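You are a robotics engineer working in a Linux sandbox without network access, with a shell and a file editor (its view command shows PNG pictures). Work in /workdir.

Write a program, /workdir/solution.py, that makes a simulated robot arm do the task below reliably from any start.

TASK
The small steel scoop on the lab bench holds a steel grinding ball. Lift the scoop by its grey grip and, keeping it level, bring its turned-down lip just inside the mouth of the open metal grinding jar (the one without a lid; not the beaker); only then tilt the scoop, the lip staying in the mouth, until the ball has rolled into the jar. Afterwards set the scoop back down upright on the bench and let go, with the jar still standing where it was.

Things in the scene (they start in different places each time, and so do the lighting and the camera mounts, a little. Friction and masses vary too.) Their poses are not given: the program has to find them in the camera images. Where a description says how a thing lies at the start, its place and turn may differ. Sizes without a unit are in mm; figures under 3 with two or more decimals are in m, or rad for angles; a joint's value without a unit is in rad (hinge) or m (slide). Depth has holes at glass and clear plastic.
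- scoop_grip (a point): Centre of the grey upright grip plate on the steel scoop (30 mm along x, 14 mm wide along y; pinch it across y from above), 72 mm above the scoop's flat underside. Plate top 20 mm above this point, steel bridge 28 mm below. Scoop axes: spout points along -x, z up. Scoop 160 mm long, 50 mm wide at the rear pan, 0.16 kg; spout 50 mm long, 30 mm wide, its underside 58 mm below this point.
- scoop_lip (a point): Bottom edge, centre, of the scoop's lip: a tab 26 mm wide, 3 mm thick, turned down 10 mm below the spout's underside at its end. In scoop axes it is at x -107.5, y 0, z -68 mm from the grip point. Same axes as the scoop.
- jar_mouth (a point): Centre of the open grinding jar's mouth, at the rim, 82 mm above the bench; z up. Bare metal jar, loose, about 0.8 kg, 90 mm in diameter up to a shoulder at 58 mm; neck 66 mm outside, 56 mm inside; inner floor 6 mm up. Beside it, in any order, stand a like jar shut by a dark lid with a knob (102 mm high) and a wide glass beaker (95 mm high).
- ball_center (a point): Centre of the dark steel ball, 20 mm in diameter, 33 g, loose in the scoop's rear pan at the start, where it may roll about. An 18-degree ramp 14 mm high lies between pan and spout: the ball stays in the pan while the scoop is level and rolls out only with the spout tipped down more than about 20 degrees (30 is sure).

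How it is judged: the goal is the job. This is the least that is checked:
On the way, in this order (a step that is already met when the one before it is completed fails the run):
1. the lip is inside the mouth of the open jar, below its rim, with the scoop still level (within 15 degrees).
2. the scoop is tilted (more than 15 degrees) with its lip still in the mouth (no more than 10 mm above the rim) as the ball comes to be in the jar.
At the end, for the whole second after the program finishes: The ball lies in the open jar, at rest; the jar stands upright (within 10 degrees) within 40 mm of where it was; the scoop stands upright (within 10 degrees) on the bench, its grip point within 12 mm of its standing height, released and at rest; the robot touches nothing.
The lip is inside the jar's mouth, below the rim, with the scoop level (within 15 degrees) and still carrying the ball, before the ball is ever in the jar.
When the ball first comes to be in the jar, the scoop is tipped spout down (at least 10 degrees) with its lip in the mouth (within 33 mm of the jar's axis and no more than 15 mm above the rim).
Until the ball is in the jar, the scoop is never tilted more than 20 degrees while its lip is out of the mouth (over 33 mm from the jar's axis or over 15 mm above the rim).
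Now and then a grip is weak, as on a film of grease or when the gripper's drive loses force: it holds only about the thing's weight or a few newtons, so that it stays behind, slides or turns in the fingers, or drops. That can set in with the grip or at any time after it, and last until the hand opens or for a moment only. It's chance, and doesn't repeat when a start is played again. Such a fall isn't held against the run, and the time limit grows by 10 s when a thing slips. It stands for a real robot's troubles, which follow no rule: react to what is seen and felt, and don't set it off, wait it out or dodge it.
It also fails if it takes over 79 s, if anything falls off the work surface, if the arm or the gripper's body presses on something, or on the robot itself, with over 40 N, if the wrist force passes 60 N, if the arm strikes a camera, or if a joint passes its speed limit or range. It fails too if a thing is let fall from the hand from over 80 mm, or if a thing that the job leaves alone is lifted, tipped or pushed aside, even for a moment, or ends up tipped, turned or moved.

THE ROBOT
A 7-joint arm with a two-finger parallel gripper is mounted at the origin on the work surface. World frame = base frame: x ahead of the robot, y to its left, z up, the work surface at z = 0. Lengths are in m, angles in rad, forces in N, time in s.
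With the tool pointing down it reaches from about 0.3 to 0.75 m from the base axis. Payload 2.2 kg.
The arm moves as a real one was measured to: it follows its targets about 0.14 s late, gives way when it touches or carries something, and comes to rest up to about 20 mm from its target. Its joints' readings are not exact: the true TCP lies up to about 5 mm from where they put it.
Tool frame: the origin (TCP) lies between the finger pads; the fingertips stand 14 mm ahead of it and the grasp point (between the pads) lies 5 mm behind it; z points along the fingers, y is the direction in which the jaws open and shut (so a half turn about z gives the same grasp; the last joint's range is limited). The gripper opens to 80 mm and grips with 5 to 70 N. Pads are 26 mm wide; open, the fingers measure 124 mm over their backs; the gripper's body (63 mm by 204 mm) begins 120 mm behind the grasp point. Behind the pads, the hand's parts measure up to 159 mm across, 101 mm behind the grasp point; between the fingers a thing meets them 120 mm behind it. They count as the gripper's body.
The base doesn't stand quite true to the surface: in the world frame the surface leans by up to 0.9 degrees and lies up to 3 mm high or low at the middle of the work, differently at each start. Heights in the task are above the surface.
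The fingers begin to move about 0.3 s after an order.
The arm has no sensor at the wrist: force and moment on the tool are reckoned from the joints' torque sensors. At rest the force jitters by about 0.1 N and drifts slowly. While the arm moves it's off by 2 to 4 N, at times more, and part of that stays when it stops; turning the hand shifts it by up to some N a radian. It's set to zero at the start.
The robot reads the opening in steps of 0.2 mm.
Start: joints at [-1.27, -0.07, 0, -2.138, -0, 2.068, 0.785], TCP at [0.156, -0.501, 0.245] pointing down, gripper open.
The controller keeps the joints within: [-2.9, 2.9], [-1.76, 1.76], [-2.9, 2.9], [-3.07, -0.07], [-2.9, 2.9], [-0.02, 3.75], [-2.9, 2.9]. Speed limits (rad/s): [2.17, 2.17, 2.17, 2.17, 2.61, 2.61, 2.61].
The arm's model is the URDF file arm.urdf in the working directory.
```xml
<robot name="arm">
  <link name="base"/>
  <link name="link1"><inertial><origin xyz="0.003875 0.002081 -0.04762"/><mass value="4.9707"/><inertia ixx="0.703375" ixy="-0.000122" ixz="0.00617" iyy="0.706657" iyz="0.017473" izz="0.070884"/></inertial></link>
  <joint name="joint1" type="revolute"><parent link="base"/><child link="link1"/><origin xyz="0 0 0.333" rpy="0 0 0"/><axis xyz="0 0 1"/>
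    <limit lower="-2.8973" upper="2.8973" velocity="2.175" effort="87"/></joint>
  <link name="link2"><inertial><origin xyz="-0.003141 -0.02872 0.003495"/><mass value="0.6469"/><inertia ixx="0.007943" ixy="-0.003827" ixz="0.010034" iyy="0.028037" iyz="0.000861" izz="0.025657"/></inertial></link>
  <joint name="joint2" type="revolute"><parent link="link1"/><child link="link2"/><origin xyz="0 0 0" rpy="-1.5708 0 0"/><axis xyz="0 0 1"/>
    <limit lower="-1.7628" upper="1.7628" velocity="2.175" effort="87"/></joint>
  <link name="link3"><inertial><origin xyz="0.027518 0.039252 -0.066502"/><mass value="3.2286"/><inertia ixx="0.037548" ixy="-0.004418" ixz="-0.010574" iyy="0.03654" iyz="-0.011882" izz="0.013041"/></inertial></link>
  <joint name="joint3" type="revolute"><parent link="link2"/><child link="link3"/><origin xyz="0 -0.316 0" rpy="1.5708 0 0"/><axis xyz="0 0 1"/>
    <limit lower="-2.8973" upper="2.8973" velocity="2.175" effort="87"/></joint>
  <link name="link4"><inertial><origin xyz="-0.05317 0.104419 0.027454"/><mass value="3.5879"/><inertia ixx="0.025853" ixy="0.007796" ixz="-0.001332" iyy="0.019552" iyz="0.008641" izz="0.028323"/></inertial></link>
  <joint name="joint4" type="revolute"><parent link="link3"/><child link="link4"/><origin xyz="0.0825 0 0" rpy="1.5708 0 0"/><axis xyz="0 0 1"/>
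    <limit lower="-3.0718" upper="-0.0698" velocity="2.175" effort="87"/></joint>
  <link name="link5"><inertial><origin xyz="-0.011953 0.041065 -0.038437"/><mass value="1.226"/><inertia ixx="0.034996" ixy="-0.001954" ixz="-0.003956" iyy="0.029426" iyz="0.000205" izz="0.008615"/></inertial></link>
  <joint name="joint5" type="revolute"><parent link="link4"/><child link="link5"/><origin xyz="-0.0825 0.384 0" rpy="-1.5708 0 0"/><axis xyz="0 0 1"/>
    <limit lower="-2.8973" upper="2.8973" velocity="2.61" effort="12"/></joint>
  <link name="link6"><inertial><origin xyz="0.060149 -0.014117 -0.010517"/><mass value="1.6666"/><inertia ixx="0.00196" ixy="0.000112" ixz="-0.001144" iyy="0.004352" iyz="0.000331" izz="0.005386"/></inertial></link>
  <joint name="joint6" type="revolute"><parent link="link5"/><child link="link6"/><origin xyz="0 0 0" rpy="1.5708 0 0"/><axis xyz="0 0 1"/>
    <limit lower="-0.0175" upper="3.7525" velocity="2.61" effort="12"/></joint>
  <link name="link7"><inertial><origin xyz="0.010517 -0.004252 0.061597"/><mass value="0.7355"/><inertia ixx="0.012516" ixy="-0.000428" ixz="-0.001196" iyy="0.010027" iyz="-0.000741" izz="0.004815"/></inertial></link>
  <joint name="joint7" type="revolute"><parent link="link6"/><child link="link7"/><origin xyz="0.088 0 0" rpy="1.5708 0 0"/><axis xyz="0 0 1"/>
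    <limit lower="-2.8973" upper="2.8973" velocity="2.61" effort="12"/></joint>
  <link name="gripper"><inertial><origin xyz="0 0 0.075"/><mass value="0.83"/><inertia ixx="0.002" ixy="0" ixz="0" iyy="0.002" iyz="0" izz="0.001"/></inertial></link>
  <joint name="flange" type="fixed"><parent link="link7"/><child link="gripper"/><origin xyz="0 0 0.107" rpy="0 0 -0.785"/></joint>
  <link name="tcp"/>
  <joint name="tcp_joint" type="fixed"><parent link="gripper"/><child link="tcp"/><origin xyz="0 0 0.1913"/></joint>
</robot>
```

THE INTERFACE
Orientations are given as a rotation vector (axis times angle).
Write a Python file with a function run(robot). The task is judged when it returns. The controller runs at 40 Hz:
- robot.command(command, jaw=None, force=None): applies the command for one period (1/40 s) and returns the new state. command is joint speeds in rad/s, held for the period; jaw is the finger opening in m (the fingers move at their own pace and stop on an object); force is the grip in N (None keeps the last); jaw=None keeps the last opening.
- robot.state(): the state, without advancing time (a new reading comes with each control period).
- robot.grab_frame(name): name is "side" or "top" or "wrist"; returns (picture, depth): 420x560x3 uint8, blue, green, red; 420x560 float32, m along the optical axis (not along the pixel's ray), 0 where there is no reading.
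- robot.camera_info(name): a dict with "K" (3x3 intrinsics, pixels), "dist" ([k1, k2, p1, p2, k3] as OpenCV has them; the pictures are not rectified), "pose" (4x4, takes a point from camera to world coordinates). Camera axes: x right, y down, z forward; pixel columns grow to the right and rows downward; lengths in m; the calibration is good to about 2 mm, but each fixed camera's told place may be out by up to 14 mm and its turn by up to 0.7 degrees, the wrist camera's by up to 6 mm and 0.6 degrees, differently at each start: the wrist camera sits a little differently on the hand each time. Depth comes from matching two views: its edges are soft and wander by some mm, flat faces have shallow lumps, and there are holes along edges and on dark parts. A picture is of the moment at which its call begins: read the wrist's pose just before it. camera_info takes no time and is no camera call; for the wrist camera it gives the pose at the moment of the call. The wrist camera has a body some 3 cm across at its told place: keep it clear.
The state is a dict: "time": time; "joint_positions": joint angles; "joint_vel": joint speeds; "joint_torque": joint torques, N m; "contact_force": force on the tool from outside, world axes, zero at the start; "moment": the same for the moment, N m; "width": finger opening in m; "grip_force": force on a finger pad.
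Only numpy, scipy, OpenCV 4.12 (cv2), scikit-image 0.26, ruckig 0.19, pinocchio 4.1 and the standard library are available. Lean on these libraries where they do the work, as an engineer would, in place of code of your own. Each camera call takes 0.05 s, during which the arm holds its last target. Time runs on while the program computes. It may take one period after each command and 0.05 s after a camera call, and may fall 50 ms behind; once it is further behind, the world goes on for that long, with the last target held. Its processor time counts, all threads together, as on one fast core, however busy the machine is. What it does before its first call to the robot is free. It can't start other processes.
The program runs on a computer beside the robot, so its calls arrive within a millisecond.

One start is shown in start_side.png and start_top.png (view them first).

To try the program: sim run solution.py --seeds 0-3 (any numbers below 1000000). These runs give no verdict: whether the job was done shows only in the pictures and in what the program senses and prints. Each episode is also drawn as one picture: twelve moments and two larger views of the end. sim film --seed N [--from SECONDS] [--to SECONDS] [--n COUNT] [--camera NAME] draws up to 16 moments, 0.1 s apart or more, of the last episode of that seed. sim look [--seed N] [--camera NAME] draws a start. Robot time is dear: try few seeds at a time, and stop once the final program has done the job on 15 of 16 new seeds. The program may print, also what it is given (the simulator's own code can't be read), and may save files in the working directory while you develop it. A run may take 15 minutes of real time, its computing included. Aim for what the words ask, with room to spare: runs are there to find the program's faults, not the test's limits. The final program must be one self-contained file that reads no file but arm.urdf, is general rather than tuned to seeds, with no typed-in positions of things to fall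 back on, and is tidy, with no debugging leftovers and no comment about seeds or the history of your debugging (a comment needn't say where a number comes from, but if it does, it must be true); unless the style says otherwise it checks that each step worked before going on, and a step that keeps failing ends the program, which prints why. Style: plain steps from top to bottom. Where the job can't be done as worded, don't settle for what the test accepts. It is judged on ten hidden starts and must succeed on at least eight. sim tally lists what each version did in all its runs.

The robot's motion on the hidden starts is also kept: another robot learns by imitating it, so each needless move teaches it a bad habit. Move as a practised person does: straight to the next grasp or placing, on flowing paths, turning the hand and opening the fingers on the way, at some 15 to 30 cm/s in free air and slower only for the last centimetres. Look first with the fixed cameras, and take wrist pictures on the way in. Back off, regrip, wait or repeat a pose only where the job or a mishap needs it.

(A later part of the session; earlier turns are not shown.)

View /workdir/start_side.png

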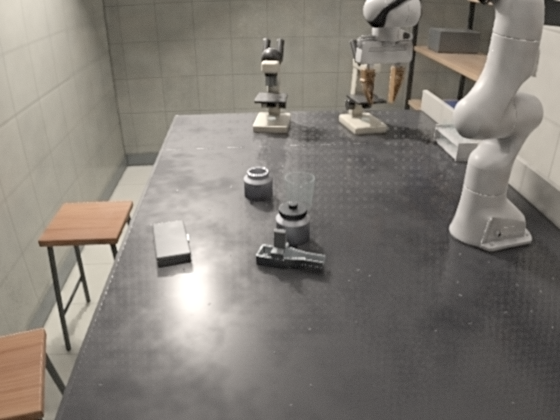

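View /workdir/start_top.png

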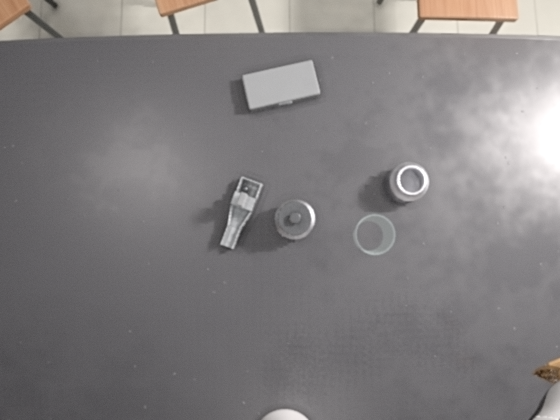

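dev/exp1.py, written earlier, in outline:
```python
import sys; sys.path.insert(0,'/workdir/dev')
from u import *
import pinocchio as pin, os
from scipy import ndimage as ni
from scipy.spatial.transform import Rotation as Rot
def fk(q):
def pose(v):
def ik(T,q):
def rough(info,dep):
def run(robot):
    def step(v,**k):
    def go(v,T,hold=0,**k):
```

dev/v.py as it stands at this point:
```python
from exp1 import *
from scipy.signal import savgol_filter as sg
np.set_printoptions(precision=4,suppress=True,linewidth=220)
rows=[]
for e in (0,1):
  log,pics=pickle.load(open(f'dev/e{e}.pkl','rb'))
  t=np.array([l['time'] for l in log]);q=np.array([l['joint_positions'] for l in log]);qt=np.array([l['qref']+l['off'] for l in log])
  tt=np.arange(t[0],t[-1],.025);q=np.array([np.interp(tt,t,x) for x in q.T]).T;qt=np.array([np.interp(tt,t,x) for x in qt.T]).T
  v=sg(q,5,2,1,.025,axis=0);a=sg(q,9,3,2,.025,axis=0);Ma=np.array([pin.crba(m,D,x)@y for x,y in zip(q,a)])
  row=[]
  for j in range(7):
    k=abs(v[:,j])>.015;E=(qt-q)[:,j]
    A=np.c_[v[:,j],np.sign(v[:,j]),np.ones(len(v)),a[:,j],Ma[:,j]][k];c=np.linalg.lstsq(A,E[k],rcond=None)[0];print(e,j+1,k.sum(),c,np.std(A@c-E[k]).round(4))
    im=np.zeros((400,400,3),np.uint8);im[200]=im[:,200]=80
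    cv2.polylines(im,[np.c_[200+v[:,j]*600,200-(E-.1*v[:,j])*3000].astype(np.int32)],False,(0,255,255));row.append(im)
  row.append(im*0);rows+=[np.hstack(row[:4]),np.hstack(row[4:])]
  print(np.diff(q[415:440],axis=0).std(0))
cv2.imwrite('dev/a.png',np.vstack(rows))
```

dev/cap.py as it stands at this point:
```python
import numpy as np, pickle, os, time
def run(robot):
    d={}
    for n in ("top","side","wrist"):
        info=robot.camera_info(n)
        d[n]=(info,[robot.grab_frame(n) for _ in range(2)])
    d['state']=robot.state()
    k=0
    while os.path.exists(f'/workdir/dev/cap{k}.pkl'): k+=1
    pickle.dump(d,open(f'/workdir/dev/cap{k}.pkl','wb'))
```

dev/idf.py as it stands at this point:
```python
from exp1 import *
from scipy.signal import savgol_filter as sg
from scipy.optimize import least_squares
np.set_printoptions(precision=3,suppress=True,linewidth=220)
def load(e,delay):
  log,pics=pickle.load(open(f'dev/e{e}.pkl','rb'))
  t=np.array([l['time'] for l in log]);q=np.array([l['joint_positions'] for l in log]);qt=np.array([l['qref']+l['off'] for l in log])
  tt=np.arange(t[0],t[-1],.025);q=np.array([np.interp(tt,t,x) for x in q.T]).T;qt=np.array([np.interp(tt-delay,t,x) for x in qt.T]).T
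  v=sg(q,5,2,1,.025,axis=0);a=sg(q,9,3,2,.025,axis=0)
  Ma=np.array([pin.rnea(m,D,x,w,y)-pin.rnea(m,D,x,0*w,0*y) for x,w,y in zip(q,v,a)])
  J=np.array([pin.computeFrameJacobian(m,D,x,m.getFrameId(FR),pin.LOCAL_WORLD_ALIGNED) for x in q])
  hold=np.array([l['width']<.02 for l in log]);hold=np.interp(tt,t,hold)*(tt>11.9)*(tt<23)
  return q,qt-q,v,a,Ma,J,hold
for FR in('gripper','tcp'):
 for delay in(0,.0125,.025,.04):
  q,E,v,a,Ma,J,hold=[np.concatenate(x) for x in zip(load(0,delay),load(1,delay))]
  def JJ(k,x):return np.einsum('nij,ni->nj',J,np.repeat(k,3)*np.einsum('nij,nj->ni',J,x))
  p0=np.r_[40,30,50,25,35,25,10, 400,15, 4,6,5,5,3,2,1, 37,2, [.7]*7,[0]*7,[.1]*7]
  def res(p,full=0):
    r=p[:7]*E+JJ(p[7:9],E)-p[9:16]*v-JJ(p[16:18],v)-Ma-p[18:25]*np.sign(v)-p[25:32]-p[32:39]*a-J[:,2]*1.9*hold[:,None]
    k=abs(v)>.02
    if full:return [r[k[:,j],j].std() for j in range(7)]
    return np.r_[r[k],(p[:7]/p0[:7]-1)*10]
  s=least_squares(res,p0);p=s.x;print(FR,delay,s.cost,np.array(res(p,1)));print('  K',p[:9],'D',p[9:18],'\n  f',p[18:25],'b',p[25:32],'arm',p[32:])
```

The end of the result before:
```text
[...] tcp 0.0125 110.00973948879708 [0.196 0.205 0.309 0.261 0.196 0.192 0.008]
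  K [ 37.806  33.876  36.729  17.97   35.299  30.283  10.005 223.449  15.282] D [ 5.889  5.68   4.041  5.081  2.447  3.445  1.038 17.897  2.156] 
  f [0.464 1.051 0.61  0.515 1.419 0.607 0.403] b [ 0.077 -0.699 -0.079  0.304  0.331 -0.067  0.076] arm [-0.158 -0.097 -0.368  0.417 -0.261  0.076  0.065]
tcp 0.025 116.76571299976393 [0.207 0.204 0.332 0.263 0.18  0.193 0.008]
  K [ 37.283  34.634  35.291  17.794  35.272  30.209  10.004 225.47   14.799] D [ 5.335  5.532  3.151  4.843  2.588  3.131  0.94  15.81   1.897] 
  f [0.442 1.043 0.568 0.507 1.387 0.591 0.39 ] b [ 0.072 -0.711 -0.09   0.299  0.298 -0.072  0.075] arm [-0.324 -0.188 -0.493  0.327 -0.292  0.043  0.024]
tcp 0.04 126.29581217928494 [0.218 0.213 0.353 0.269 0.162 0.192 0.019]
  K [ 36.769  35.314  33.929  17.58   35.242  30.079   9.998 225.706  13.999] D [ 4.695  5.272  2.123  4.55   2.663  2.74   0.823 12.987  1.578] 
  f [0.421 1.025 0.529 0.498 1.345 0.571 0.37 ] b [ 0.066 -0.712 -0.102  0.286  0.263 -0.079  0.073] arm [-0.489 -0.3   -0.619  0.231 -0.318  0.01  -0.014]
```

```bash
cd /workdir; cat > dev/v.py <<'E'
from exp1 import *
np.set_printoptions(precision=1,suppress=True,linewidth=220)
def put(a,u,v,c):
    u=u.round().astype(int);v=v.round().astype(int);m=(u>=0)&(u<a.shape[1])&(v>=0)&(v<a.shape[0]);a[v[m],u[m]]=c
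def grid():
    a=np.zeros((500,500,3),np.uint8);a[::50]=60;a[:,::50]=60;a[250]=a[:,250]=120;return a
A,B,C,E=grid(),grid(),grid(),grid();out=[]
for k in range(12):
    d=pickle.load(open(f'dev/cap{k}.pkl','rb'));T=fk(d['state']['joint_positions'])
    info,fr=d['wrist'];X=np.linalg.inv(T)@info['pose']
    for f in fr:
      Q=cloud(dict(info,pose=X),f[1]);dep=f[1]
      flat=(cv2.dilate(dep,np.ones((3,3)))-cv2.erode(dep,np.ones((3,3))))<.008
      Q=Q[(dep>0)&flat&(dep<.25)]*1e3;Q=Q[(Q[:,2]>-60)&(Q[:,2]<30)]
      r=[]
      for s in(1,-1):
        F_=Q[Q[:,1]*s>0];mid=F_[(F_[:,2]>-40)&(F_[:,2]<-5)]
        inner=mid[mid[:,0]<np.percentile(mid[:,0],90)-6];y0=np.percentile(inner[:,1]*s,30)
        r.append([np.percentile(mid[:,0],80),y0*s,np.percentile(F_[:,2],99.7)])
      r=np.array(r);print(k,r.ravel(),r.mean(0));out.append(r.mean(0))
    if k==0:
        put(A,250+Q[:,1]*3,350+Q[:,2]*5,(0,255,255));put(B,250+Q[Q[:,1]>0,0]*5,350+Q[Q[:,1]>0,2]*5,(0,255,255));put(B,250+Q[Q[:,1]<0,0]*5,350+Q[Q[:,1]<0,2]*5,(255,0,255));put(C,250+Q[:,1]*3,250+Q[:,0]*5,(0,255,255))
print(np.mean(out,0),np.std(out,0))
log,pics=pickle.load(open('dev/e0.pkl','rb'));n,s,i,(im,dep)=[p for p in pics if p[0]=='overjar2'][0]
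P=cloud(i,dep);c,_=plane(P,dep>0);P[...,2]-=P[...,0]*c[0]+P[...,1]*c[1]+c[2];Q=P[:140,150:310][dep[:140,150:310]>0];Q=Q[Q[:,2]<.09]
R=Q[Q[:,2]>.079];s=np.linalg.lstsq(np.c_[2*R[:,:2],np.ones(len(R))],(R[:,:2]**2).sum(1),rcond=None)[0]
put(E,np.linalg.norm(Q[:,:2]-s[:2],axis=1)*5000,450-Q[:,2]*5000,(0,255,255))
cv2.imwrite('dev/a.png',np.vstack([np.hstack([A,B]),np.hstack([C,E])]))
E
python3 dev/v.py
sed -i 's/(p\[:7\]\/p0\[:7\]-1)\*10/(p[:9]\/p0[:9]-1)*100/; s/in(.gripper.,.tcp.)/in("gripper",)/; s/(0,.0125,.025,.04)/(.0125,)/' dev/idf.py; python3 dev/idf.py
```

View /workdir/dev/a.png

```text
0 [ 10.5  42.1   4.9   9.9 -38.    5.2] [10.2  2.1  5. ]
0 [ 10.5  42.2   4.7   9.9 -38.    4.9] [10.2  2.1  4.8]
1 [ 15.   40.2  10.1  14.  -39.6  12.4] [14.5  0.3 11.2]
1 [ 15.   40.5  10.4  14.1 -39.6  11.7] [14.5  0.4 11. ]
2 [  9.1  41.3   6.6   9.2 -39.    8.8] [9.1 1.2 7.7]
2 [  9.1  41.4   7.2   9.1 -38.9   8.6] [9.1 1.2 7.9]
3 [ 11.1  36.5   6.4  10.3 -44.    7.8] [10.7 -3.8  7.1]
3 [ 11.2  36.4   6.   10.2 -44.1   7.6] [10.7 -3.8  6.8]
4 [ 14.   40.5   4.   13.7 -39.7   5.3] [13.8  0.4  4.6]
4 [ 14.   40.3   3.7  13.7 -39.6   5.5] [13.8  0.4  4.6]
5 [ 17.7  41.5   7.9  18.1 -38.2   9.7] [17.9  1.6  8.8]
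5 [ 17.7  41.6   7.8  18.  -38.1   9.8] [17.8  1.7  8.8]
6 [ 13.4  42.1   1.9  13.1 -37.9   3.4] [13.3  2.1  2.6]
6 [ 13.4  42.1   2.1  13.  -37.8   3.7] [13.2  2.2  2.9]
7 [ 13.6  38.9   5.5  12.6 -41.1   6.7] [13.1 -1.1  6.1]
7 [ 13.6  38.8   4.7  12.7 -41.1   6.7] [13.1 -1.1  5.7]
8 [ 12.1  38.4   5.4  11.9 -41.8   6.9] [12.  -1.7  6.2]
8 [ 12.   38.3   5.2  12.  -41.8   6.8] [12.  -1.7  6. ]
9 [ 13.5  43.1   5.4  13.2 -37.5   6.8] [13.3  2.8  6.1]
9 [ 13.5  42.9   5.3  13.1 -37.5   6.8] [13.3  2.7  6.1]
10 [  9.   42.3   7.2   8.6 -37.8   9.2] [8.8 2.3 8.2]
10 [  9.1  42.2   7.6   8.7 -37.7   9.1] [8.9 2.2 8.3]
11 [ 10.2  36.7   9.3   9.8 -43.4  10.6] [10.  -3.3  9.9]
11 [ 10.3  36.7   9.1   9.7 -43.4  10.6] [10.  -3.4  9.8]
[12.2  0.2  6.9] [2.5 2.1 2.3]
gripper 0.0125 52.465434415517755 [0.156 0.243 0.133 0.166 0.043 0.05  0.041]
  K [ 39.944  29.987  49.993  25.012  35.     24.994   9.999 391.899  15.006] D [ 5.43   6.214  7.71   5.644 -0.918  2.426  1.417 38.93   1.909] 
  f [0.858 1.505 0.569 0.878 1.144 0.502 0.321] b [ 0.175 -1.305  0.051  0.61  -0.08  -0.004  0.054] arm [0.144 0.488 0.224 0.295 0.141 0.069 0.072]
```

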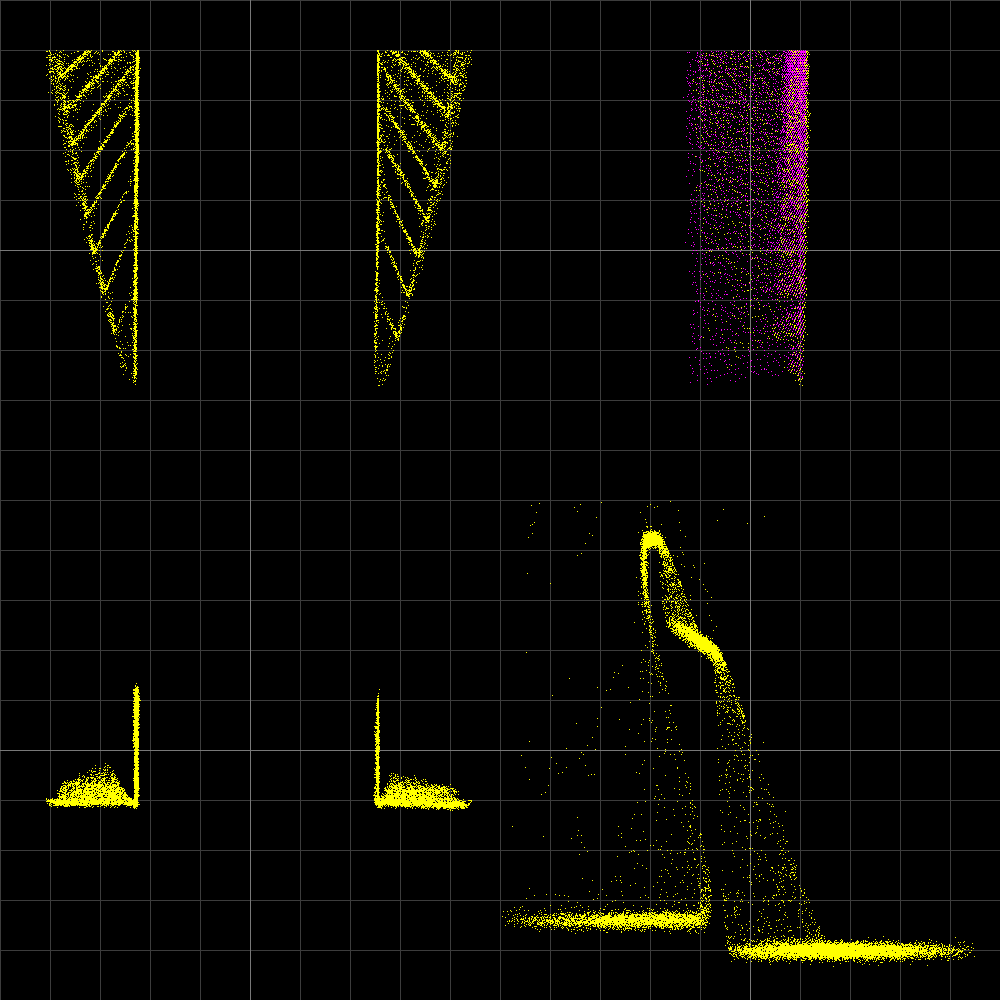

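```bash
cd /workdir; cat > solution.py <<'E'
"""Pour the grinding ball from the scoop into the open jar and put the scoop back.

The scoop is held with the wrist camera on the side of its spout, so that one
picture shows both the lip and the jar's mouth. The steps are in run(), at the end.

A hand pose is [x, y, z, heading, tip, roll] of the TCP. A scoop pose is a 4x4 matrix
at the grip point. The heading is the way the spout points; tip > 0 lowers the spout.
"""
import os
from collections import deque

import cv2
import numpy as np
import pinocchio as pin
import ruckig
from scipy import ndimage
from scipy.optimize import least_squares
from scipy.spatial.transform import Rotation

DT = 1 / 40

# The things (m). Points of the scoop are in its own axes, from the grip point.
GRIP_HEIGHT = 0.072
PLATE_TOP = 0.020
LIP = np.array([-0.1075, 0.0, -0.068])
RIM_HEIGHT = 0.082
RIM_RADIUS = 0.0305
JAR_RADIUS = 0.045
BEAKER_HEIGHT = 0.095

# The way of working.
GRASP_DEPTH = 0.005             # TCP below the grip point
OPENING = 0.046
GRIP_FORCE = 45.0
LIP_SETBACK = 0.010             # lip short of the jar's axis: room for the ball's flight
LIP_DEPTH = 0.005               # lip below the rim, level: half of the tab
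LIP_DEPTH_TIPPED = 0.009
POUR_TIP = np.radians(31)
HEADROOM = 0.018                # over whatever the scoop passes
FAST, SLOW = 0.30, 0.10         # m/s


class Failure(Exception):
    """The job cannot go on."""


class Slip(Exception):
    """The scoop is not held as it should be."""


# ---------------------------------------------------------------- geometry

FLIP_X = np.diag([1.0, -1.0, -1.0, 1.0])
FLIP_Z = np.diag([-1.0, -1.0, 1.0, 1.0])


def frame(position=(0, 0, 0), angles=(0, 0, 0)):
    """4x4 matrix from a position and yaw, pitch, roll."""
    matrix = np.eye(4)
    matrix[:3, :3] = pin.rpy.rpyToMatrix(*map(float, angles[::-1]))
    matrix[:3, 3] = position
    return matrix


def apply(matrix, points):
    return np.asarray(points) @ matrix[:3, :3].T + matrix[:3, 3]


def inverse(matrix):
    return np.linalg.inv(matrix)


def hand_matrix(pose):
    return frame(pose[:3], pose[3:]) @ FLIP_X


def hand_pose(matrix):
    """Hand pose of a tool matrix, its heading within the turn that the last joint can make."""
    roll, tip, heading = pin.rpy.matrixToRpy((matrix @ FLIP_X)[:3, :3])
    middle = np.arctan2(matrix[1, 3], matrix[0, 3]) + np.pi / 4
    return np.r_[matrix[:3, 3], middle + (heading - middle + np.pi) % (2 * np.pi) - np.pi, tip, roll]


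def scoop_matrix(position, heading, tip=0.0, roll=0.0):
    return frame(position, (heading, tip, roll)) @ FLIP_Z


def heading_of(scoop):
    return np.arctan2(-scoop[1, 0], -scoop[0, 0])


def tilt_of(scoop):
    return np.arccos(np.clip(scoop[2, 2], -1, 1))


def upward(height):
    return np.array([0, 0, height, 0, 0, 0.0])


GOOD_HOLD = inverse(frame((0, 0, -GRASP_DEPTH)) @ FLIP_X) @ FLIP_Z     # the scoop in tool axes


# ---------------------------------------------------------------- the scoop's shape

class ScoopShape:
    """Signed distance to the scoop on a 1 mm grid, for fitting it to depth points."""
    CORNER = np.array([-129.5, -44.5, -89.5])

    def __init__(self):
        x, y, z = np.meshgrid(*(c + np.arange(n) for c, n in zip(self.CORNER, (200, 90, 130))),
                              indexing="ij", sparse=True)
        y = np.abs(y)
        floor = np.interp(x, [-59, -16], [-55, -69])
        half_width = np.interp(x, [-59, -16], [15, 25])
        wall_top = np.where(x < -15, -40, -44)
        outside = (x > -109) & (x < 52) & (y < half_width) & (z > floor - 3) & (z < wall_top)
        channel = (x < 49) & (y < half_width - 3) & (z > floor)
        bridge = (abs(x) < 15) & (y < 25) & (z > -44) & (z < -28) & ((z > -32) | (y > 22))
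        plate = (abs(x) < 15) & (y < 7) & (z > -28) & (z < 20)
        solid = (outside & ~channel) | bridge | plate
        self.grid = 1e-3 * np.where(solid, 0.5 - ndimage.distance_transform_edt(solid),
                                    ndimage.distance_transform_edt(~solid) - 0.5)
        along = np.linspace(-0.109, 0.052, 13)
        across = np.interp(along, [-0.059, -0.016], [0.015, 0.025])
        self.underside = np.vstack([np.c_[along, side * across, np.where(along < -0.04, LIP[2], -GRIP_HEIGHT)]
                                    for side in (-1, 0, 1)])

    def distance(self, scoop, points):
        local = (points - scoop[:3, 3]) @ scoop[:3, :3]
        return ndimage.map_coordinates(self.grid, (local * 1000 - self.CORNER).T, order=1, mode="nearest")

    def score(self, scoop, points, tolerance):
        return np.exp(-(self.distance(scoop, points) / tolerance) ** 2).sum()

    def fit(self, scoop, points, tolerances, free=(0, 1, 2, 3, 4, 5)):
        """Refine a pose; `free` picks from x, y, z, yaw, pitch, roll in the scoop's axes."""
        points = thinned(points, 700)

        def moved(values):
            step = np.zeros(6)
            step[list(free)] = values
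            return scoop @ frame(step[:3], step[3:] * 10)

        values = np.zeros(len(free))
        for tolerance in tolerances:
            values = least_squares(lambda v: np.r_[self.distance(moved(v), points), 0.2 * v], values,
                                   loss="cauchy", f_scale=tolerance, x_scale=0.01, ftol=1e-3, max_nfev=10).x
        return moved(values)


def thinned(points, count):
    return points[::max(1, len(points) // count)]


SHAPE = ScoopShape()


# ---------------------------------------------------------------- the arm

MODEL = pin.buildModelFromUrdf(os.path.join(os.path.dirname(os.path.abspath(__file__)), "arm.urdf"))
DATA = MODEL.createData()
TCP, FLANGE = MODEL.getFrameId("tcp"), MODEL.getFrameId("gripper")

# The arm as a spring-damper with dry friction, fitted to logged moves.
JOINT_STIFFNESS = np.diag([40.0, 30, 50, 25, 35, 25, 10])
JOINT_DAMPING = np.diag([5.4, 6.2, 6.5, 5.6, 3.0, 2.4, 1.4])
FLANGE_STIFFNESS = np.diag([400.0] * 3 + [15.0] * 3)
FLANGE_DAMPING = np.diag([38.0] * 3 + [2.0] * 3)
FRICTION = np.array([0.8, 1.4, 0.55, 0.8, 1.0, 0.48, 0.3])
TORQUE_BIAS = np.array([0.17, -1.3, 0.05, 0.6, -0.08, 0.0, 0.05])
SCOOP_WEIGHT = 1.8


def forward(q):
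    pin.framesForwardKinematics(MODEL, DATA, q)
    return DATA.oMf[TCP].homogeneous.copy()


def jacobian(q, where):
    return pin.computeFrameJacobian(MODEL, DATA, q, where, pin.LOCAL_WORLD_ALIGNED)


def solve_joints(pose, q, rounds=2):
    """Joint angles near q for a hand pose, with the third joint eased towards zero."""
    goal = hand_matrix(pose)
    freedom = np.diag([1, 1, 0.3, 1, 1, 1, 1])
    for _ in range(rounds):
        now = forward(q)
        error = np.r_[goal[:3, 3] - now[:3, 3], pin.log3(goal[:3, :3] @ now[:3, :3].T)]
        jac = jacobian(q, TCP)
        ease = np.array([0, 0, -0.02 * q[2], 0, 0, 0, 0])
        step = ease + freedom @ jac.T @ np.linalg.solve(jac @ freedom @ jac.T + 1e-5 * np.eye(6), error - jac @ ease)
        q = q + step / max(1.0, np.abs(step).max() / 0.4)
    return q


def joint_room(pose):
    """How far (rad) a hand pose keeps the joints from their stops and the elbow from straight."""
    bearing = np.arctan2(pose[1], pose[0])
    q = solve_joints(pose, np.array([bearing, 0.4, 0, -2.0, 0, 2.4, np.pi / 4 + bearing - pose[3]]), 7)
    if np.linalg.norm(forward(q)[:3, 3] - pose[:3]) > 0.002:
        return -1.0
    return min((q - MODEL.lowerPositionLimit).min(), (MODEL.upperPositionLimit - q).min(), -0.9 - q[3])


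class Stroke:
    """A jerk-limited move from rest to rest. Strokes add up, so overlapping ones flow into each other."""

    def __init__(self, change, speed=FAST, turn_rate=1.6, duration=None, path=None):
        self.change = np.asarray(change, float)
        self.path = path or (lambda progress: self.change * progress)
        self.start = 0.0
        length = max(np.linalg.norm(self.change[:3]), np.abs(self.change[3:]).max() * speed / turn_rate, 1e-5)
        move = ruckig.InputParameter(1)
        move.current_position, move.target_position = [0.0], [1.0]
        move.max_velocity, move.max_acceleration, move.max_jerk = [speed / length], [0.8 / length], [3.0 / length]
        if duration:
            move.minimum_duration = duration
        self.timing = ruckig.Trajectory(1)
        ruckig.Ruckig(1).calculate(move, self.timing)
        self.duration = self.timing.duration

    @property
    def end(self):
        return self.start + self.duration

    def progress(self, elapsed):
        return self.timing.at_time(float(np.clip(elapsed, 0, self.duration)))[0][0]

    def time_at(self, progress):
        times = np.linspace(0, self.duration, 40)
        return np.interp(progress, [self.progress(t) for t in times], times)

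    def offset(self, time):
        return self.path(self.progress(time - self.start))


class Arm:
    """Follows a sum of strokes, with the arm's lag, sag and friction compensated."""

    def __init__(self, robot):
        self.robot = robot
        self.state = robot.state()
        q = np.array(self.state["joint_positions"])
        self.target = q.copy()
        self.plan = deque([q] * 3, maxlen=3)        # joints for now and the next two periods
        self.clock = self.state["time"] + 2 * DT    # time of the last of them
        self.base = hand_pose(forward(q))
        self.strokes = []
        self.trim = np.zeros(7)
        self.jaw = None
        self.held_width = None                      # finger opening while the scoop is watched
        self.load = 0.0

    @property
    def tool(self):
        return forward(self.state["joint_positions"])

    @property
    def goal(self):
        return self.base + sum(stroke.change for stroke in self.strokes)

    @property
    def end(self):
        return max([self.clock] + [stroke.end for stroke in self.strokes])

    def pose_at(self, time):
        return self.base + sum(stroke.offset(time) for stroke in self.strokes)

    def add(self, stroke, start=0.0):
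        stroke.start = max(start, self.clock)
        self.strokes.append(stroke)
        return stroke

    def move(self, pose, speed=FAST, start=0.0):
        return self.add(Stroke(pose - self.goal, speed), start)

    def halt(self):
        """Drop the planned strokes and brake along the present direction."""
        pose = self.pose_at(self.clock)
        velocity = (pose - self.pose_at(self.clock - DT)) / DT
        self.base, self.strokes = pose, []
        brake = Stroke(velocity * 0.15)
        brake.duration = 0.3
        brake.progress = lambda elapsed: 1 - (1 - np.clip(elapsed / 0.3, 0, 1)) ** 2
        self.add(brake)

    def step(self):
        self.state = self.robot.state()
        while self.clock < self.state["time"] + 1.5 * DT:
            self.clock += DT
            self.plan.append(solve_joints(self.pose_at(self.clock), self.plan[-1]))
        self.base = self.base + sum(s.change for s in self.strokes if s.end < self.clock - DT)
        self.strokes = [s for s in self.strokes if s.end >= self.clock - DT]

        now, q, later = self.plan
        velocity, acceleration = (later - now) / (2 * DT), (later - 2 * q + now) / DT ** 2
        error = now - self.state["joint_positions"]
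        jac = jacobian(q, FLANGE)
        stiffness = JOINT_STIFFNESS + jac.T @ FLANGE_STIFFNESS @ jac
        self.trim = np.clip(self.trim + 2.5 * DT * stiffness @ error, -FRICTION, FRICTION)
        torque = ((JOINT_DAMPING + jac.T @ FLANGE_DAMPING @ jac) @ velocity
                  + pin.crba(MODEL, DATA, q) @ acceleration
                  + FRICTION * np.tanh((velocity + 4 * error) / 0.025)
                  + TORQUE_BIAS + self.trim + self.load * jac[2])
        wanted = q + np.linalg.solve(stiffness, torque) + 1.2 * error
        command = np.clip((wanted - self.target) / DT, -2.0, 2.0)
        self.target += command * DT
        self.state = self.robot.command(command, jaw=self.jaw, force=GRIP_FORCE)

        if self.held_width is not None:
            if abs(self.state["width"] - self.held_width) > 0.002 or self.state["grip_force"] < GRIP_FORCE / 2:
                raise Slip("the grip gave way")

    def run_until(self, time):
        self.step()
        while self.clock < time:
            self.step()

    def finish(self, settle=0.0):
        self.run_until(self.end + 2 * DT + settle)


# ---------------------------------------------------------------- seeing

def pixel_rays(info):
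    pixels = np.dstack(np.meshgrid(np.arange(560.0), np.arange(420.0)))
    flat = cv2.undistortPoints(pixels.reshape(-1, 1, 2), np.asarray(info["K"]), np.asarray(info["dist"]))
    return np.dstack([flat.reshape(420, 560, 2), np.ones((420, 560))])


class Bench:
    """The bench's plane as one picture shows it."""

    def __init__(self, points):
        points = thinned(points[(np.abs(points[:, 2]) < 0.04) & (np.abs(points[:, 1]) < 0.6)], 3000)
        if len(points) < 100:
            raise Failure("the bench is not in view")
        design = np.c_[points[:, :2], np.ones(len(points))]
        self.plane = np.array([0, 0, np.median(points[:, 2])])
        for band in (0.012, 0.006, 0.003, 0.003):
            near = np.abs(self.height(points)) < band
            self.plane = np.linalg.lstsq(design[near], points[near, 2], rcond=None)[0]

    def z(self, points):
        return points[..., :2] @ self.plane[:2] + self.plane[2]

    def height(self, points):
        return points[..., 2] - self.z(points)


class WristCamera:
    """Depth points from the wrist. The camera's seat on the hand is measured from the open fingers."""

    def __init__(self, robot, arm):
        self.robot, self.arm = robot, arm
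        info = robot.camera_info("wrist")
        self.rays = pixel_rays(info)
        self.seat = inverse(arm.tool) @ info["pose"]
        points = self.grab(1)
        points = points[(points[:, 2] > -0.06) & (points[:, 2] < 0.03)]
        marks = []
        for side in (1, -1):
            finger = points[points[:, 1] * side > 0]
            middle = finger[(finger[:, 2] > -0.04) & (finger[:, 2] < -0.005)]
            if len(middle) < 100:
                raise Failure("the wrist camera does not see the fingers")
            front = np.percentile(middle[:, 0], 80)
            pad = middle[middle[:, 0] < front - 0.006]
            marks.append([front, side * np.percentile(side * pad[:, 1], 30), np.percentile(finger[:, 2], 99.7)])
        true_marks = np.array([0.0127, 0.0, 0.007])     # fingers' front face, their middle, tips as depth shows them
        self.seat[:3, 3] += np.clip(true_marks - np.mean(marks, axis=0), -0.008, 0.008)

    def grab(self, stride):
        """Points in tool axes, without those smeared across edges."""
        depth = self.robot.grab_frame("wrist")[1]
        spread = cv2.morphologyEx(depth, cv2.MORPH_GRADIENT, np.ones((3, 3)))[::stride, ::stride]
        depth = depth[::stride, ::stride]
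        good = (depth > 0) & (spread < 0.008)
        return apply(self.seat, self.rays[::stride, ::stride][good] * depth[good, None])

    def look(self):
        self.arm.state = self.robot.state()
        tool, width = self.arm.tool, self.arm.state["width"]
        points = self.grab(2)
        fingers = (points[:, 2] < 0.018) & (np.abs(points[:, 0]) < 0.022) & (np.abs(points[:, 1]) > width / 2 - 0.003)
        return View(tool, apply(tool, points[~fingers & (points[:, 2] > -0.04)]))


class View:
    """One wrist picture: the tool's pose, the bench, and the world points that stand above it."""

    def __init__(self, tool, points):
        self.tool = tool
        self.bench = Bench(points)
        self.points = points[self.bench.height(points) > 0.006]

    def near(self, centre, radius):
        return self.points[np.linalg.norm(self.points[:, :2] - centre[:2], axis=1) < radius]

    def scoop(self, guess, reach, mouth=None):
        """The scoop's pose, if it lies within `reach` of the guess."""
        points = self.near(guess[:3, 3], 0.13)
        if mouth is not None:
            points = points[(np.linalg.norm(points[:, :2] - mouth[:2], axis=1) > JAR_RADIUS + 0.005)
                            | (points[:, 2] > mouth[2] + 0.004)]
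        close = points[SHAPE.distance(guess, points) < reach]
        if len(close) < 200:
            return None
        scoop = SHAPE.fit(guess, close, (0.004, 0.001))
        fitting = np.abs(SHAPE.distance(scoop, close)) < 0.002
        return scoop if fitting.mean() > 0.7 else None

    def mouth(self, guess, scoop):
        """Centre of the jar's rim near the guess, if enough of the rim shows."""
        points = self.near(guess, 0.06)
        points = points[np.abs(self.bench.height(points) - RIM_HEIGHT) < 0.004]
        points = points[SHAPE.distance(scoop, points) > 0.003, :2]
        if len(points) < 40:
            return None
        centre = guess[:2]
        for tolerance in (0.008, 0.002):
            fit = least_squares(lambda c: np.linalg.norm(points - c, axis=1) - RIM_RADIUS, centre,
                                loss="cauchy", f_scale=tolerance, x_scale=0.01, ftol=1e-3)
            centre = fit.x
        on_rim = points[np.abs(fit.fun) < 0.003] - centre
        sectors = np.unique(np.floor(np.arctan2(on_rim[:, 1], on_rim[:, 0]) / np.radians(20)))
        return np.r_[centre, self.bench.z(centre) + RIM_HEIGHT] if len(sectors) >= 8 else None

    def ball_in_jar(self, mouth):
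        height = self.bench.height(self.near(mouth, 0.035))
        return ((height > 0.016) & (height < 0.030)).sum() >= 12

    def ball_in_scoop(self, scoop):
        points = self.near(scoop[:3, 3], 0.12)
        x, y, z = apply(inverse(scoop), points).T
        above_floor = z - np.interp(x, [-0.059, -0.016], [-0.055, -0.069])
        inside = (x > -0.105) & (x < 0.045) & (np.abs(y) < 0.018) & (above_floor > 0.012) & (above_floor < 0.024)
        return (SHAPE.distance(scoop, points[inside]) > 0.004).sum() >= 15


class Scene:
    """What the top camera shows: the scoop, the open jar, and a height map of the other things."""
    CELL = 0.005
    CORNER = np.array([0.0, -0.7])

    def __init__(self, robot, info, rays):
        depth = robot.grab_frame("top")[1]
        points = apply(info["pose"], rays * depth[..., None])
        in_reach = (depth > 0) & (points[..., 0] > 0.25) & (points[..., 0] < 0.85) & (np.abs(points[..., 1]) < 0.5)
        bench = Bench(points[::3, ::3][in_reach[::3, ::3]])
        points[..., 2] = bench.height(points)
        standing = in_reach & (points[..., 2] > 0.012) & (points[..., 2] < 0.15)
        things = points[standing]

        # Only the grip plate, the open jar's rim and the other jar's lid stand this high.
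        labels, count = ndimage.label(standing & (points[..., 2] > 0.068), np.ones((3, 3)))
        scoops, mouths = [], []
        for label in range(1, count + 1):
            top = points[labels == label]
            if len(top) < 15:
                continue
            centre, radius = cv2.minEnclosingCircle((top[:, :2] * 1000).astype(np.float32))
            centre, radius = np.array(centre) / 1000, radius / 1000
            spread = np.linalg.norm(things[:, :2] - centre, axis=1)
            if radius < 0.025:
                scoops.append(self.match_scoop(centre, things[spread < 0.12]))
            elif radius < 0.048:
                mouths.append(((things[spread < 0.018, 2] > 0.06).sum(), np.r_[centre, RIM_HEIGHT]))
        scoops = [match for match in scoops if match[0] > 150]
        mouths = [match for match in mouths if match[0] < 60]
        if not scoops or not mouths:
            raise Failure("the top camera does not show " + ("the open jar" if scoops else "the scoop"))
        self.scoop = max(scoops, key=lambda match: match[0])[1]
        self.mouth = min(mouths, key=lambda match: match[0])[1]

        others = things[(SHAPE.distance(self.scoop, things) > 0.012)
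                        & (np.linalg.norm(things[:, :2] - self.mouth[:2], axis=1) > JAR_RADIUS + 0.01)]
        self.others = np.vstack([others] + self.glass(depth, info["pose"], rays, bench))
        self.draw_map()

    @staticmethod
    def match_scoop(plate, points):
        guesses = [scoop_matrix(np.r_[plate, GRIP_HEIGHT], heading) for heading in np.radians(range(0, 360, 8))]
        best = max(guesses, key=lambda guess: SHAPE.score(guess, points, 0.005))
        best = SHAPE.fit(best, points[SHAPE.distance(best, points) < 0.012], (0.003,), free=(0, 1, 3))
        return SHAPE.score(best, points, 0.004), best

    @staticmethod
    def glass(depth, camera, rays, bench):
        """The beaker is a ring of missing depth: points that cover it at the height of its rim."""
        holes = (depth == 0).astype(np.uint8)
        _, labels = cv2.connectedComponents(holes)
        covers = []
        for label in np.unique(labels[cv2.erode(holes, np.ones((3, 3))) > 0]):
            sight = rays[labels == label] @ camera[:3, :3].T
            if len(sight) > 100:
                drop = BEAKER_HEIGHT + bench.z(camera[:3, 3]) - camera[2, 3]
                ring = camera[:2, 3] + sight[:, :2] * drop / sight[:, 2:]
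                centre, radius = cv2.minEnclosingCircle((ring * 1000).astype(np.float32))
                if radius < 80:
                    disc = np.mgrid[-radius:radius:4, -radius:radius:4].reshape(2, -1).T
                    disc = (disc[np.linalg.norm(disc, axis=1) < radius] + centre) / 1000
                    covers.append(np.c_[disc, np.full(len(disc), BEAKER_HEIGHT)])
        return covers

    def cells(self, points):
        index = np.round((points[..., :2] - self.CORNER) / self.CELL).astype(int)
        return np.clip(index[..., 0], 0, 199), np.clip(index[..., 1], 0, 279)

    def draw_map(self):
        """Heights above the bench, with every thing widened by 2 cm."""
        heights = np.zeros((200, 280), np.float32)
        np.maximum.at(heights, self.cells(self.others), self.others[:, 2])
        self.heights = cv2.dilate(heights, cv2.getStructuringElement(cv2.MORPH_ELLIPSE, (9, 9)))

    def register(self, scoop, bench):
        """Take out the top camera's offset, given where the wrist camera finds the scoop."""
        shift = np.r_[(scoop - self.scoop)[:2, 3], 0]
        self.scoop = scoop
        self.others += shift
        self.mouth += shift
        self.mouth[2] = bench.z(scoop[:3, 3]) + RIM_HEIGHT
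        self.draw_map()

    def room_under(self, scoop, with_jar=True):
        """Least height of the scoop's underside above the things beneath it; infinite over bare bench."""
        points = apply(scoop, SHAPE.underside)
        heights = self.heights[self.cells(points)]
        if with_jar:
            over_jar = np.linalg.norm(points[:, :2] - self.mouth[:2], axis=1) < JAR_RADIUS + 0.015
            heights = np.maximum(heights, over_jar * RIM_HEIGHT)
        room = points[:, 2] - (self.mouth[2] - RIM_HEIGHT) - heights
        return room[heights > 0].min(initial=np.inf)


# ---------------------------------------------------------------- the job

class Job:
    def __init__(self, robot):
        self.robot = robot
        top = robot.camera_info("top")
        self.arm = Arm(robot)
        self.camera = WristCamera(robot, self.arm)
        self.scene = Scene(robot, top, pixel_rays(top))
        self.hold = GOOD_HOLD       # the scoop in tool axes
        self.poured = False

    def hand_for(self, scoop):
        return hand_pose(scoop @ inverse(self.hold))

    def scoop_at_mouth(self, heading, depth, tip=0.0):
        scoop = scoop_matrix((0, 0, 0), heading, tip)
        lip = self.scene.mouth - [LIP_SETBACK * np.cos(heading), LIP_SETBACK * np.sin(heading), depth]
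        return frame(lip - apply(scoop, LIP)) @ scoop

    def look_at_hold(self):
        """Take a picture and check that the scoop sits in the fingers as before."""
        view = self.camera.look()
        scoop = view.scoop(view.tool @ self.hold, 0.008, self.scene.mouth)
        if scoop is None:
            raise Slip("the scoop is not where it was in the hand")
        hold = inverse(view.tool) @ scoop
        if np.linalg.norm(apply(hold, LIP) - apply(self.hold, LIP)) > 0.004:
            raise Slip("the scoop has moved in the fingers")
        self.hold = hold
        return view, scoop

    def carry(self, pose):
        """Plan a hop to a hand pose, no higher than needed. Returns the stroke across."""
        arm = self.arm
        start = arm.goal
        across = Stroke((pose - start) * [1, 1, 0, 1, 1, 1])
        times = np.linspace(0, across.duration, 30)
        needed = np.array([start[2] + HEADROOM - self.scene.room_under(hand_matrix(start + across.offset(t)) @ self.hold)
                           for t in times])
        top = max(needed.max(), start[2], pose[2])
        up, down = Stroke(upward(top - start[2])), Stroke(upward(pose[2] - top), 0.2)
        rise, fall = max(top - start[2], 1e-4), max(top - pose[2], 1e-4)
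        low = needed > start[2]
        lead = max(up.time_at(min(1, 0.012 / rise)), *(up.time_at((needed[low] - start[2]) / rise) - times[low]), 0)
        low = needed > pose[2]
        lag = max(across.duration - down.time_at(max(0, 1 - 0.008 / fall)),
                  *(times[low] - down.time_at((top - needed[low]) / fall)), 0)
        arm.add(up)
        arm.add(across, up.start + lead)
        arm.add(down, across.start + lag)
        return up, across

    def pick_up(self):
        arm, scene = self.arm, self.scene
        grasp = self.hand_for(scene.scoop)
        arm.jaw = OPENING
        reach = arm.move(grasp + upward(0.085))
        arm.run_until(reach.end - 0.45)
        view = self.camera.look()
        guess = frame((0, 0, view.bench.z(scene.scoop[:3, 3]))) @ scene.scoop
        plate = view.near(guess[:3, 3], 0.04)
        plate = plate[np.abs(view.bench.height(plate) - GRIP_HEIGHT - PLATE_TOP) < 0.004]
        if len(plate) > 20:
            guess[:2, 3] = plate[:, :2].mean(axis=0)
        scoop = view.scoop(guess, 0.012)
        if scoop is None:
            raise Failure("the wrist camera does not find the scoop")
        scene.register(scoop, view.bench)
        grasp = self.hand_for(scoop_matrix(scoop[:3, 3], heading_of(scoop)))
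        arm.move(grasp + upward(0.085))
        descent = arm.move(grasp, 0.15)
        arm.run_until(descent.end - 0.25)
        arm.jaw = 0.0
        deadline = arm.clock + 2.0
        while arm.state["grip_force"] < 0.9 * GRIP_FORCE and arm.clock < deadline:
            arm.step()
        arm.run_until(arm.clock + 2 * DT)
        if not 0.008 < arm.state["width"] < 0.017:
            raise Slip("the fingers did not close on the grip")
        view = self.camera.look()
        scoop = view.scoop(scoop, 0.008)
        if scoop is None:
            raise Slip("the scoop is not in the hand")
        self.hold = inverse(view.tool) @ scoop
        scene.scoop = scoop
        arm.held_width, arm.load = arm.state["width"], SCOOP_WEIGHT

    def choose_heading(self):
        """The heading at the jar that needs the least turning and leaves room for scoop and arm."""
        now = self.arm.goal[3]
        headings = now + np.radians(np.arange(-180, 180, 7.5))
        turns = [abs(self.hand_for(self.scoop_at_mouth(h, LIP_DEPTH))[3] - now) for h in headings]
        for heading in headings[np.argsort(turns)]:
            level = self.scoop_at_mouth(heading, LIP_DEPTH)
            tipped = self.scoop_at_mouth(heading, LIP_DEPTH_TIPPED, POUR_TIP)
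            if (self.scene.room_under(level, with_jar=False) > HEADROOM
                    and min(joint_room(self.hand_for(level) + upward(0.05)), joint_room(self.hand_for(tipped))) > 0.15):
                return heading
        raise Failure("there is no free way to hold the scoop at the jar")

    def bring_lip_into_mouth(self):
        arm, scene = self.arm, self.scene
        heading = self.choose_heading()
        up, across = self.carry(self.hand_for(self.scoop_at_mouth(heading, -HEADROOM - 0.004)))
        arm.run_until(up.start + 0.45)
        self.look_at_hold()
        arm.run_until(max(across.end - 0.3, arm.end - 0.4))
        for _ in range(8):
            view, scoop = self.look_at_hold()
            mouth = view.mouth(scene.mouth, scoop)
            if mouth is None:
                arm.finish()
                continue
            scene.mouth = mouth
            wanted = self.scoop_at_mouth(heading, LIP_DEPTH)
            miss = apply(scoop, LIP) - apply(wanted, LIP)
            print('miss', miss.round(4), mouth.round(4), np.degrees(tilt_of(scoop)).round(1))
            if np.linalg.norm(miss[:2]) < 0.005 and abs(miss[2]) < 0.002 and tilt_of(scoop) < np.radians(5):
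                return heading
            change = self.hand_for(wanted) - arm.goal
            aim = arm.add(Stroke(change * [1, 1, 0, 1, 1, 1]))
            arm.add(Stroke(upward(change[2]), 0.05), aim.end - 0.4)
            arm.run_until(arm.clock + 0.4) if miss[2] > 0.015 else arm.finish(0.05)
        raise Failure("the lip could not be brought into the mouth")

    def tilt(self, heading, start, end):
        """Turn the scoop about its lip. start and end are (lip depth, tip)."""
        start, end = np.array(start), np.array(end)

        def hand(progress):
            return self.hand_for(self.scoop_at_mouth(heading, *(start + (end - start) * progress)))

        first = hand(0)
        return self.arm.add(Stroke(hand(1) - first, 0.12, 0.5, path=lambda progress: hand(progress) - first))

    def pour(self, heading):
        arm, scene = self.arm, self.scene
        tilt = self.tilt(heading, (LIP_DEPTH, 0), (LIP_DEPTH_TIPPED, POUR_TIP))
        arm.run_until(tilt.end)
        for _ in range(8):
            hold = self.hold
            view, scoop = self.look_at_hold()
            self.hold = hold
            a, b = view.ball_in_jar(scene.mouth), view.ball_in_scoop(scoop)
            print('pour', a, b, (apply(scoop, LIP) - scene.mouth).round(4), np.degrees(tilt_of(scoop)).round(1), view.mouth(scene.mouth, scoop))
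            if a:
                break
            arm.run_until(arm.clock + 0.15)
        self.poured = True
        back = self.tilt(heading, (LIP_DEPTH_TIPPED, POUR_TIP), (-HEADROOM, 0))
        arm.run_until(back.end - 0.3)

    def put_down(self):
        arm, scene = self.arm, self.scene
        rest = self.hand_for(scene.scoop)
        self.carry(rest + upward(0.010))
        arm.run_until(arm.end - 0.2)
        for _ in range(4):
            view, scoop = self.look_at_hold()
            gap = view.bench.height(scoop[:3, 3]) - GRIP_HEIGHT
            print('gap', gap)
            if gap < 0.0015:
                break
            pose = arm.goal
            pose[2] = view.tool[2, 3] - gap - 0.001
            arm.move(pose, 0.05)
            arm.finish()
        else:
            raise Failure("the scoop does not come down on the bench")
        arm.held_width, arm.load, arm.jaw = None, 0.0, OPENING
        deadline = arm.clock + 1.5
        while arm.state["width"] < 0.024 and arm.clock < deadline:
            arm.step()
        arm.move(arm.goal + upward(0.075))
        arm.finish()


def run(robot):
    try:
        job = Job(robot)
        job.pick_up()
        heading = job.bring_lip_into_mouth()
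        job.pour(heading)
        job.put_down()
    except (Failure, Slip) as reason:
        print("Stopped:", reason)
        job.arm.held_width=None
        job.arm.halt()
        for _ in range(6):
            job.arm.run_until(job.arm.clock+.3); job.camera.look()
E
cat > dev/wrap.py <<'E'
import sys,os,pickle,time,numpy as np
sys.path.insert(0,'/workdir')
import solution as S
class Proxy:
    def __init__(s,r):s.r=r;s.log=[];s.pics=[];s.arm=None;s.hook=None
    def state(s):return s.r.state()
    def camera_info(s,n):return s.r.camera_info(n)
    def grab_frame(s,n):
        st=s.r.state();i=s.r.camera_info(n);f=s.r.grab_frame(n);s.pics.append((n,st,i,f));return f
    def command(s,c,jaw=None,force=None):
        if s.hook: jaw,force=s.hook(s,jaw,force)
        st=s.r.command(c,jaw=jaw,force=force);s.log.append(dict(st,cmd=c,jaw=jaw,qref=s.arm.plan[1]));return st
def run(robot,hook=None):
    p=Proxy(robot);p.hook=hook;init=S.Arm.__init__
    def i2(a,r):init(a,r);p.arm=a
    S.Arm.__init__=i2
    S.print=lambda *a:print(f"[{robot.state()['time']:.2f}]",*a)
    try:S.run(p)
    finally:
        os.makedirs('/workdir/dev/logs',exist_ok=True)
        n=f'{os.getpid()}_{int(time.time())%10000}';print('log',n)
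        pickle.dump((p.log,p.pics),open(f'/workdir/dev/logs/{n}.pkl','wb'))
E
cat > dev/t1.py <<'E'
import sys;sys.path.insert(0,'/workdir')
import solution as S,pickle,time,numpy as np
np.set_printoptions(precision=3,suppress=True,linewidth=200)
class R:
    def __init__(s,d):s.d=d
    def state(s):return s.d['state']
    def camera_info(s,n):return s.d[n][0]
    def grab_frame(s,n):return s.d[n][1][0]
for k in range(12):
    t=time.process_time();j=S.Job(R(pickle.load(open(f'dev/cap{k}.pkl','rb'))));t1=time.process_time()
    j.arm.base=j.hand_for(j.scene.scoop);h=j.choose_heading();t2=time.process_time();j.carry(j.hand_for(j.scoop_at_mouth(h,-.022)));t3=time.process_time()
    print(k,j.arm.base,np.degrees([j.arm.base[3],h]).round(),j.scene.mouth,S.joint_room(j.arm.base).round(2),np.array([t1-t,t2-t1,t3-t2]),[(round(s.start,2),round(s.end,2)) for s in j.arm.strokes],j.arm.strokes[0].change[2].round(3))
E
OMP_NUM_THREADS=1 python3 dev/t1.py
```

```text
0 [ 0.57   0.112  0.067  2.74  -0.     0.   ] [157. 157.] [ 0.539 -0.065  0.082] 0.97 [0.134 0.006 0.005] [(0.35, 1.37), (np.float64(0.84), np.float64(2.27)), (np.float64(2.27), np.float64(2.31))] 0.1
1 [ 0.546  0.239  0.067  2.929 -0.     0.   ] [168. 130.] [ 0.596 -0.257  0.082] 1.03 [0.125 0.021 0.005] [(0.35, 1.43), (np.float64(0.83), np.float64(3.47)), (np.float64(3.14), np.float64(3.74))] 0.119
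2 [ 0.499  0.305  0.067  3.116 -0.     0.   ] [179. 119.] [ 0.613 -0.248  0.082] 0.98 [0.141 0.031 0.006] [(0.35, 1.41), (np.float64(0.83), np.float64(3.73)), (np.float64(3.5), np.float64(4.02))] 0.113
3 [0.563 0.184 0.067 3.416 0.    0.   ] [196. 173.] [ 0.59  -0.13   0.082] 0.58 [0.133 0.017 0.005] [(0.35, 1.4), (np.float64(0.84), np.float64(2.67)), (np.float64(2.55), np.float64(3.01))] 0.109
4 [ 0.595  0.148  0.067  2.874 -0.     0.   ] [165. 165.] [ 0.509 -0.068  0.082] 1.05 [0.13  0.007 0.006] [(0.35, 1.37), (np.float64(0.84), np.float64(2.31)), (np.float64(2.31), np.float64(2.36))] 0.1
5 [ 0.656  0.132  0.067  2.762 -0.     0.   ] [158. 151.] [ 0.519 -0.376  0.082] 0.83 [0.121 0.008 0.005] [(0.35, 1.4), (np.float64(0.84), np.float64(3.36)), (np.float64(3.24), np.float64(3.7))] 0.109
6 [0.536 0.191 0.067 3.266 0.    0.   ] [187. 157.] [ 0.524 -0.314  0.082] 0.76 [0.149 0.015 0.005] [(0.35, 1.45), (np.float64(0.84), np.float64(3.34)), (np.float64(2.98), np.float64(3.6))] 0.123
7 [ 0.592  0.261  0.067  2.765 -0.     0.   ] [158.  76.] [ 0.418 -0.086  0.082] 0.93 [0.121 0.017 0.005] [(0.35, 1.37), (np.float64(0.83), np.float64(3.15)), (np.float64(3.15), np.float64(3.2))] 0.1
8 [ 0.48   0.224  0.067  3.139 -0.     0.   ] [180. 180.] [ 0.468 -0.053  0.082] 0.78 [0.141 0.007 0.006] [(0.35, 1.37), (np.float64(0.84), np.float64(2.47)), (np.float64(2.47), np.float64(2.52))] 0.1
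9 [0.594 0.237 0.067 3.421 0.    0.   ] [196. 159.] [ 0.556 -0.246  0.082] 0.64 [0.136 0.017 0.005] [(0.35, 1.4), (np.float64(0.87), np.float64(3.28)), (np.float64(3.16), np.float64(3.61))] 0.109
10 [ 0.524  0.167  0.067  2.432 -0.     0.   ] [139. 139.] [ 0.59  -0.17   0.082] 0.85 [0.135 0.006 0.005] [(0.35, 1.38), (np.float64(0.84), np.float64(2.95)), (np.float64(2.95), np.float64(3.3))] 0.104
11 [ 0.556  0.292  0.067  3.073 -0.     0.   ] [176.  86.] [ 0.436 -0.231  0.082] 1.01 [0.13  0.013 0.005] [(0.35, 1.45), (np.float64(0.83), np.float64(3.65)), (np.float64(3.28), np.float64(3.92))] 0.124
```

```bash
cd /workdir; sim run dev/wrap.py --seeds 0-2
cat > dev/tr.py <<'E'
import sys,pickle,numpy as np;sys.path.insert(0,'/workdir')
import solution as S
np.set_printoptions(precision=1,suppress=True,linewidth=220)
log,pics=pickle.load(open(f'dev/logs/{sys.argv[1]}.pkl','rb'))
a,b,n=(list(map(float,sys.argv[2:]))+[0,99,6][len(sys.argv)-2:])
print([round(p[1]['time'],2) for p in pics])
for i in range(1,len(log),int(n)):
    l=log[i]
    if not a<=l['time']<=b:continue
    A=S.forward(l['qref']);B=S.forward(l['joint_positions']);v=np.linalg.norm((S.jacobian(l['joint_positions'],S.TCP)@l['joint_vel'])[:3])
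    print(f"{l['time']:5.2f}",(A[:3,3]*1e3).round(),f'{v:.2f}',(B-A)[:3,3]*1e3,((l['joint_positions']-l['qref'])*1e3).round(),(l['cmd']*100).round(),l['contact_force'],f"{l['width']*1e3:.1f} {l['grip_force']:.1f}")
E
```

```text
seed 0: ran (7.55 s)
  peaks (forces smoothed over 0.04 s; joint_speed as a share of its limit): {'wrist_N': 2.41, 'joint_speed': 0.43}
  printed:
    [4.40] Stopped: the grip gave way
    log 6442_7031
seed 1: ran (16.42 s)
  peaks (forces smoothed over 0.04 s; joint_speed as a share of its limit): {'wrist_N': 6.17, 'joint_speed': 0.54}
  printed:
    [7.00] miss [-0.0017  0.0004  0.035 ] [ 0.6016 -0.1443  0.0823] 0.1
    [7.40] miss [ 0.0003 -0.0008  0.0141] [ 0.6018 -0.1443  0.0824] 0.2
    [7.92] miss [-0.0005 -0.0003  0.0003] [ 0.6017 -0.144   0.0825] 0.2
    [9.43] pour True False [ 0.0074 -0.0016 -0.0088] 31.1 [ 0.59897408 -0.1435045   0.08255841]
    [13.10] gap 0.014130975463754483
    [13.65] gap 9.035728672433796e-05
    log 6439_7037
seed 2: ran (18.32 s)
  peaks (forces smoothed over 0.04 s; joint_speed as a share of its limit): {'wrist_N': 6.75, 'joint_speed': 0.54}
  printed:
    [8.03] miss [-0.0024 -0.0013  0.0439] [ 0.6078 -0.2469  0.0812] 0.4
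    [8.43] miss [-0.0006  0.0007  0.0176] [ 0.6077 -0.2468  0.0812] 0.3
    [8.82] miss [0.0005 0.0012 0.001 ] [ 0.6077 -0.247   0.0812] 0.5
    [10.32] pour True False [ 0.0031 -0.0073 -0.0085] 30.9 [ 0.60661505 -0.24326021  0.08124484]
    [15.00] gap 0.013141561504280516
    [15.55] gap 3.1805502651569006e-05
    log 6441_7041
seed 0 drawn, picture: /workdir/pics/film_17_0.png
seed 1 drawn, picture: /workdir/pics/film_17_1.png
seed 2 drawn, picture: /workdir/pics/film_17_2.png
3 run
```

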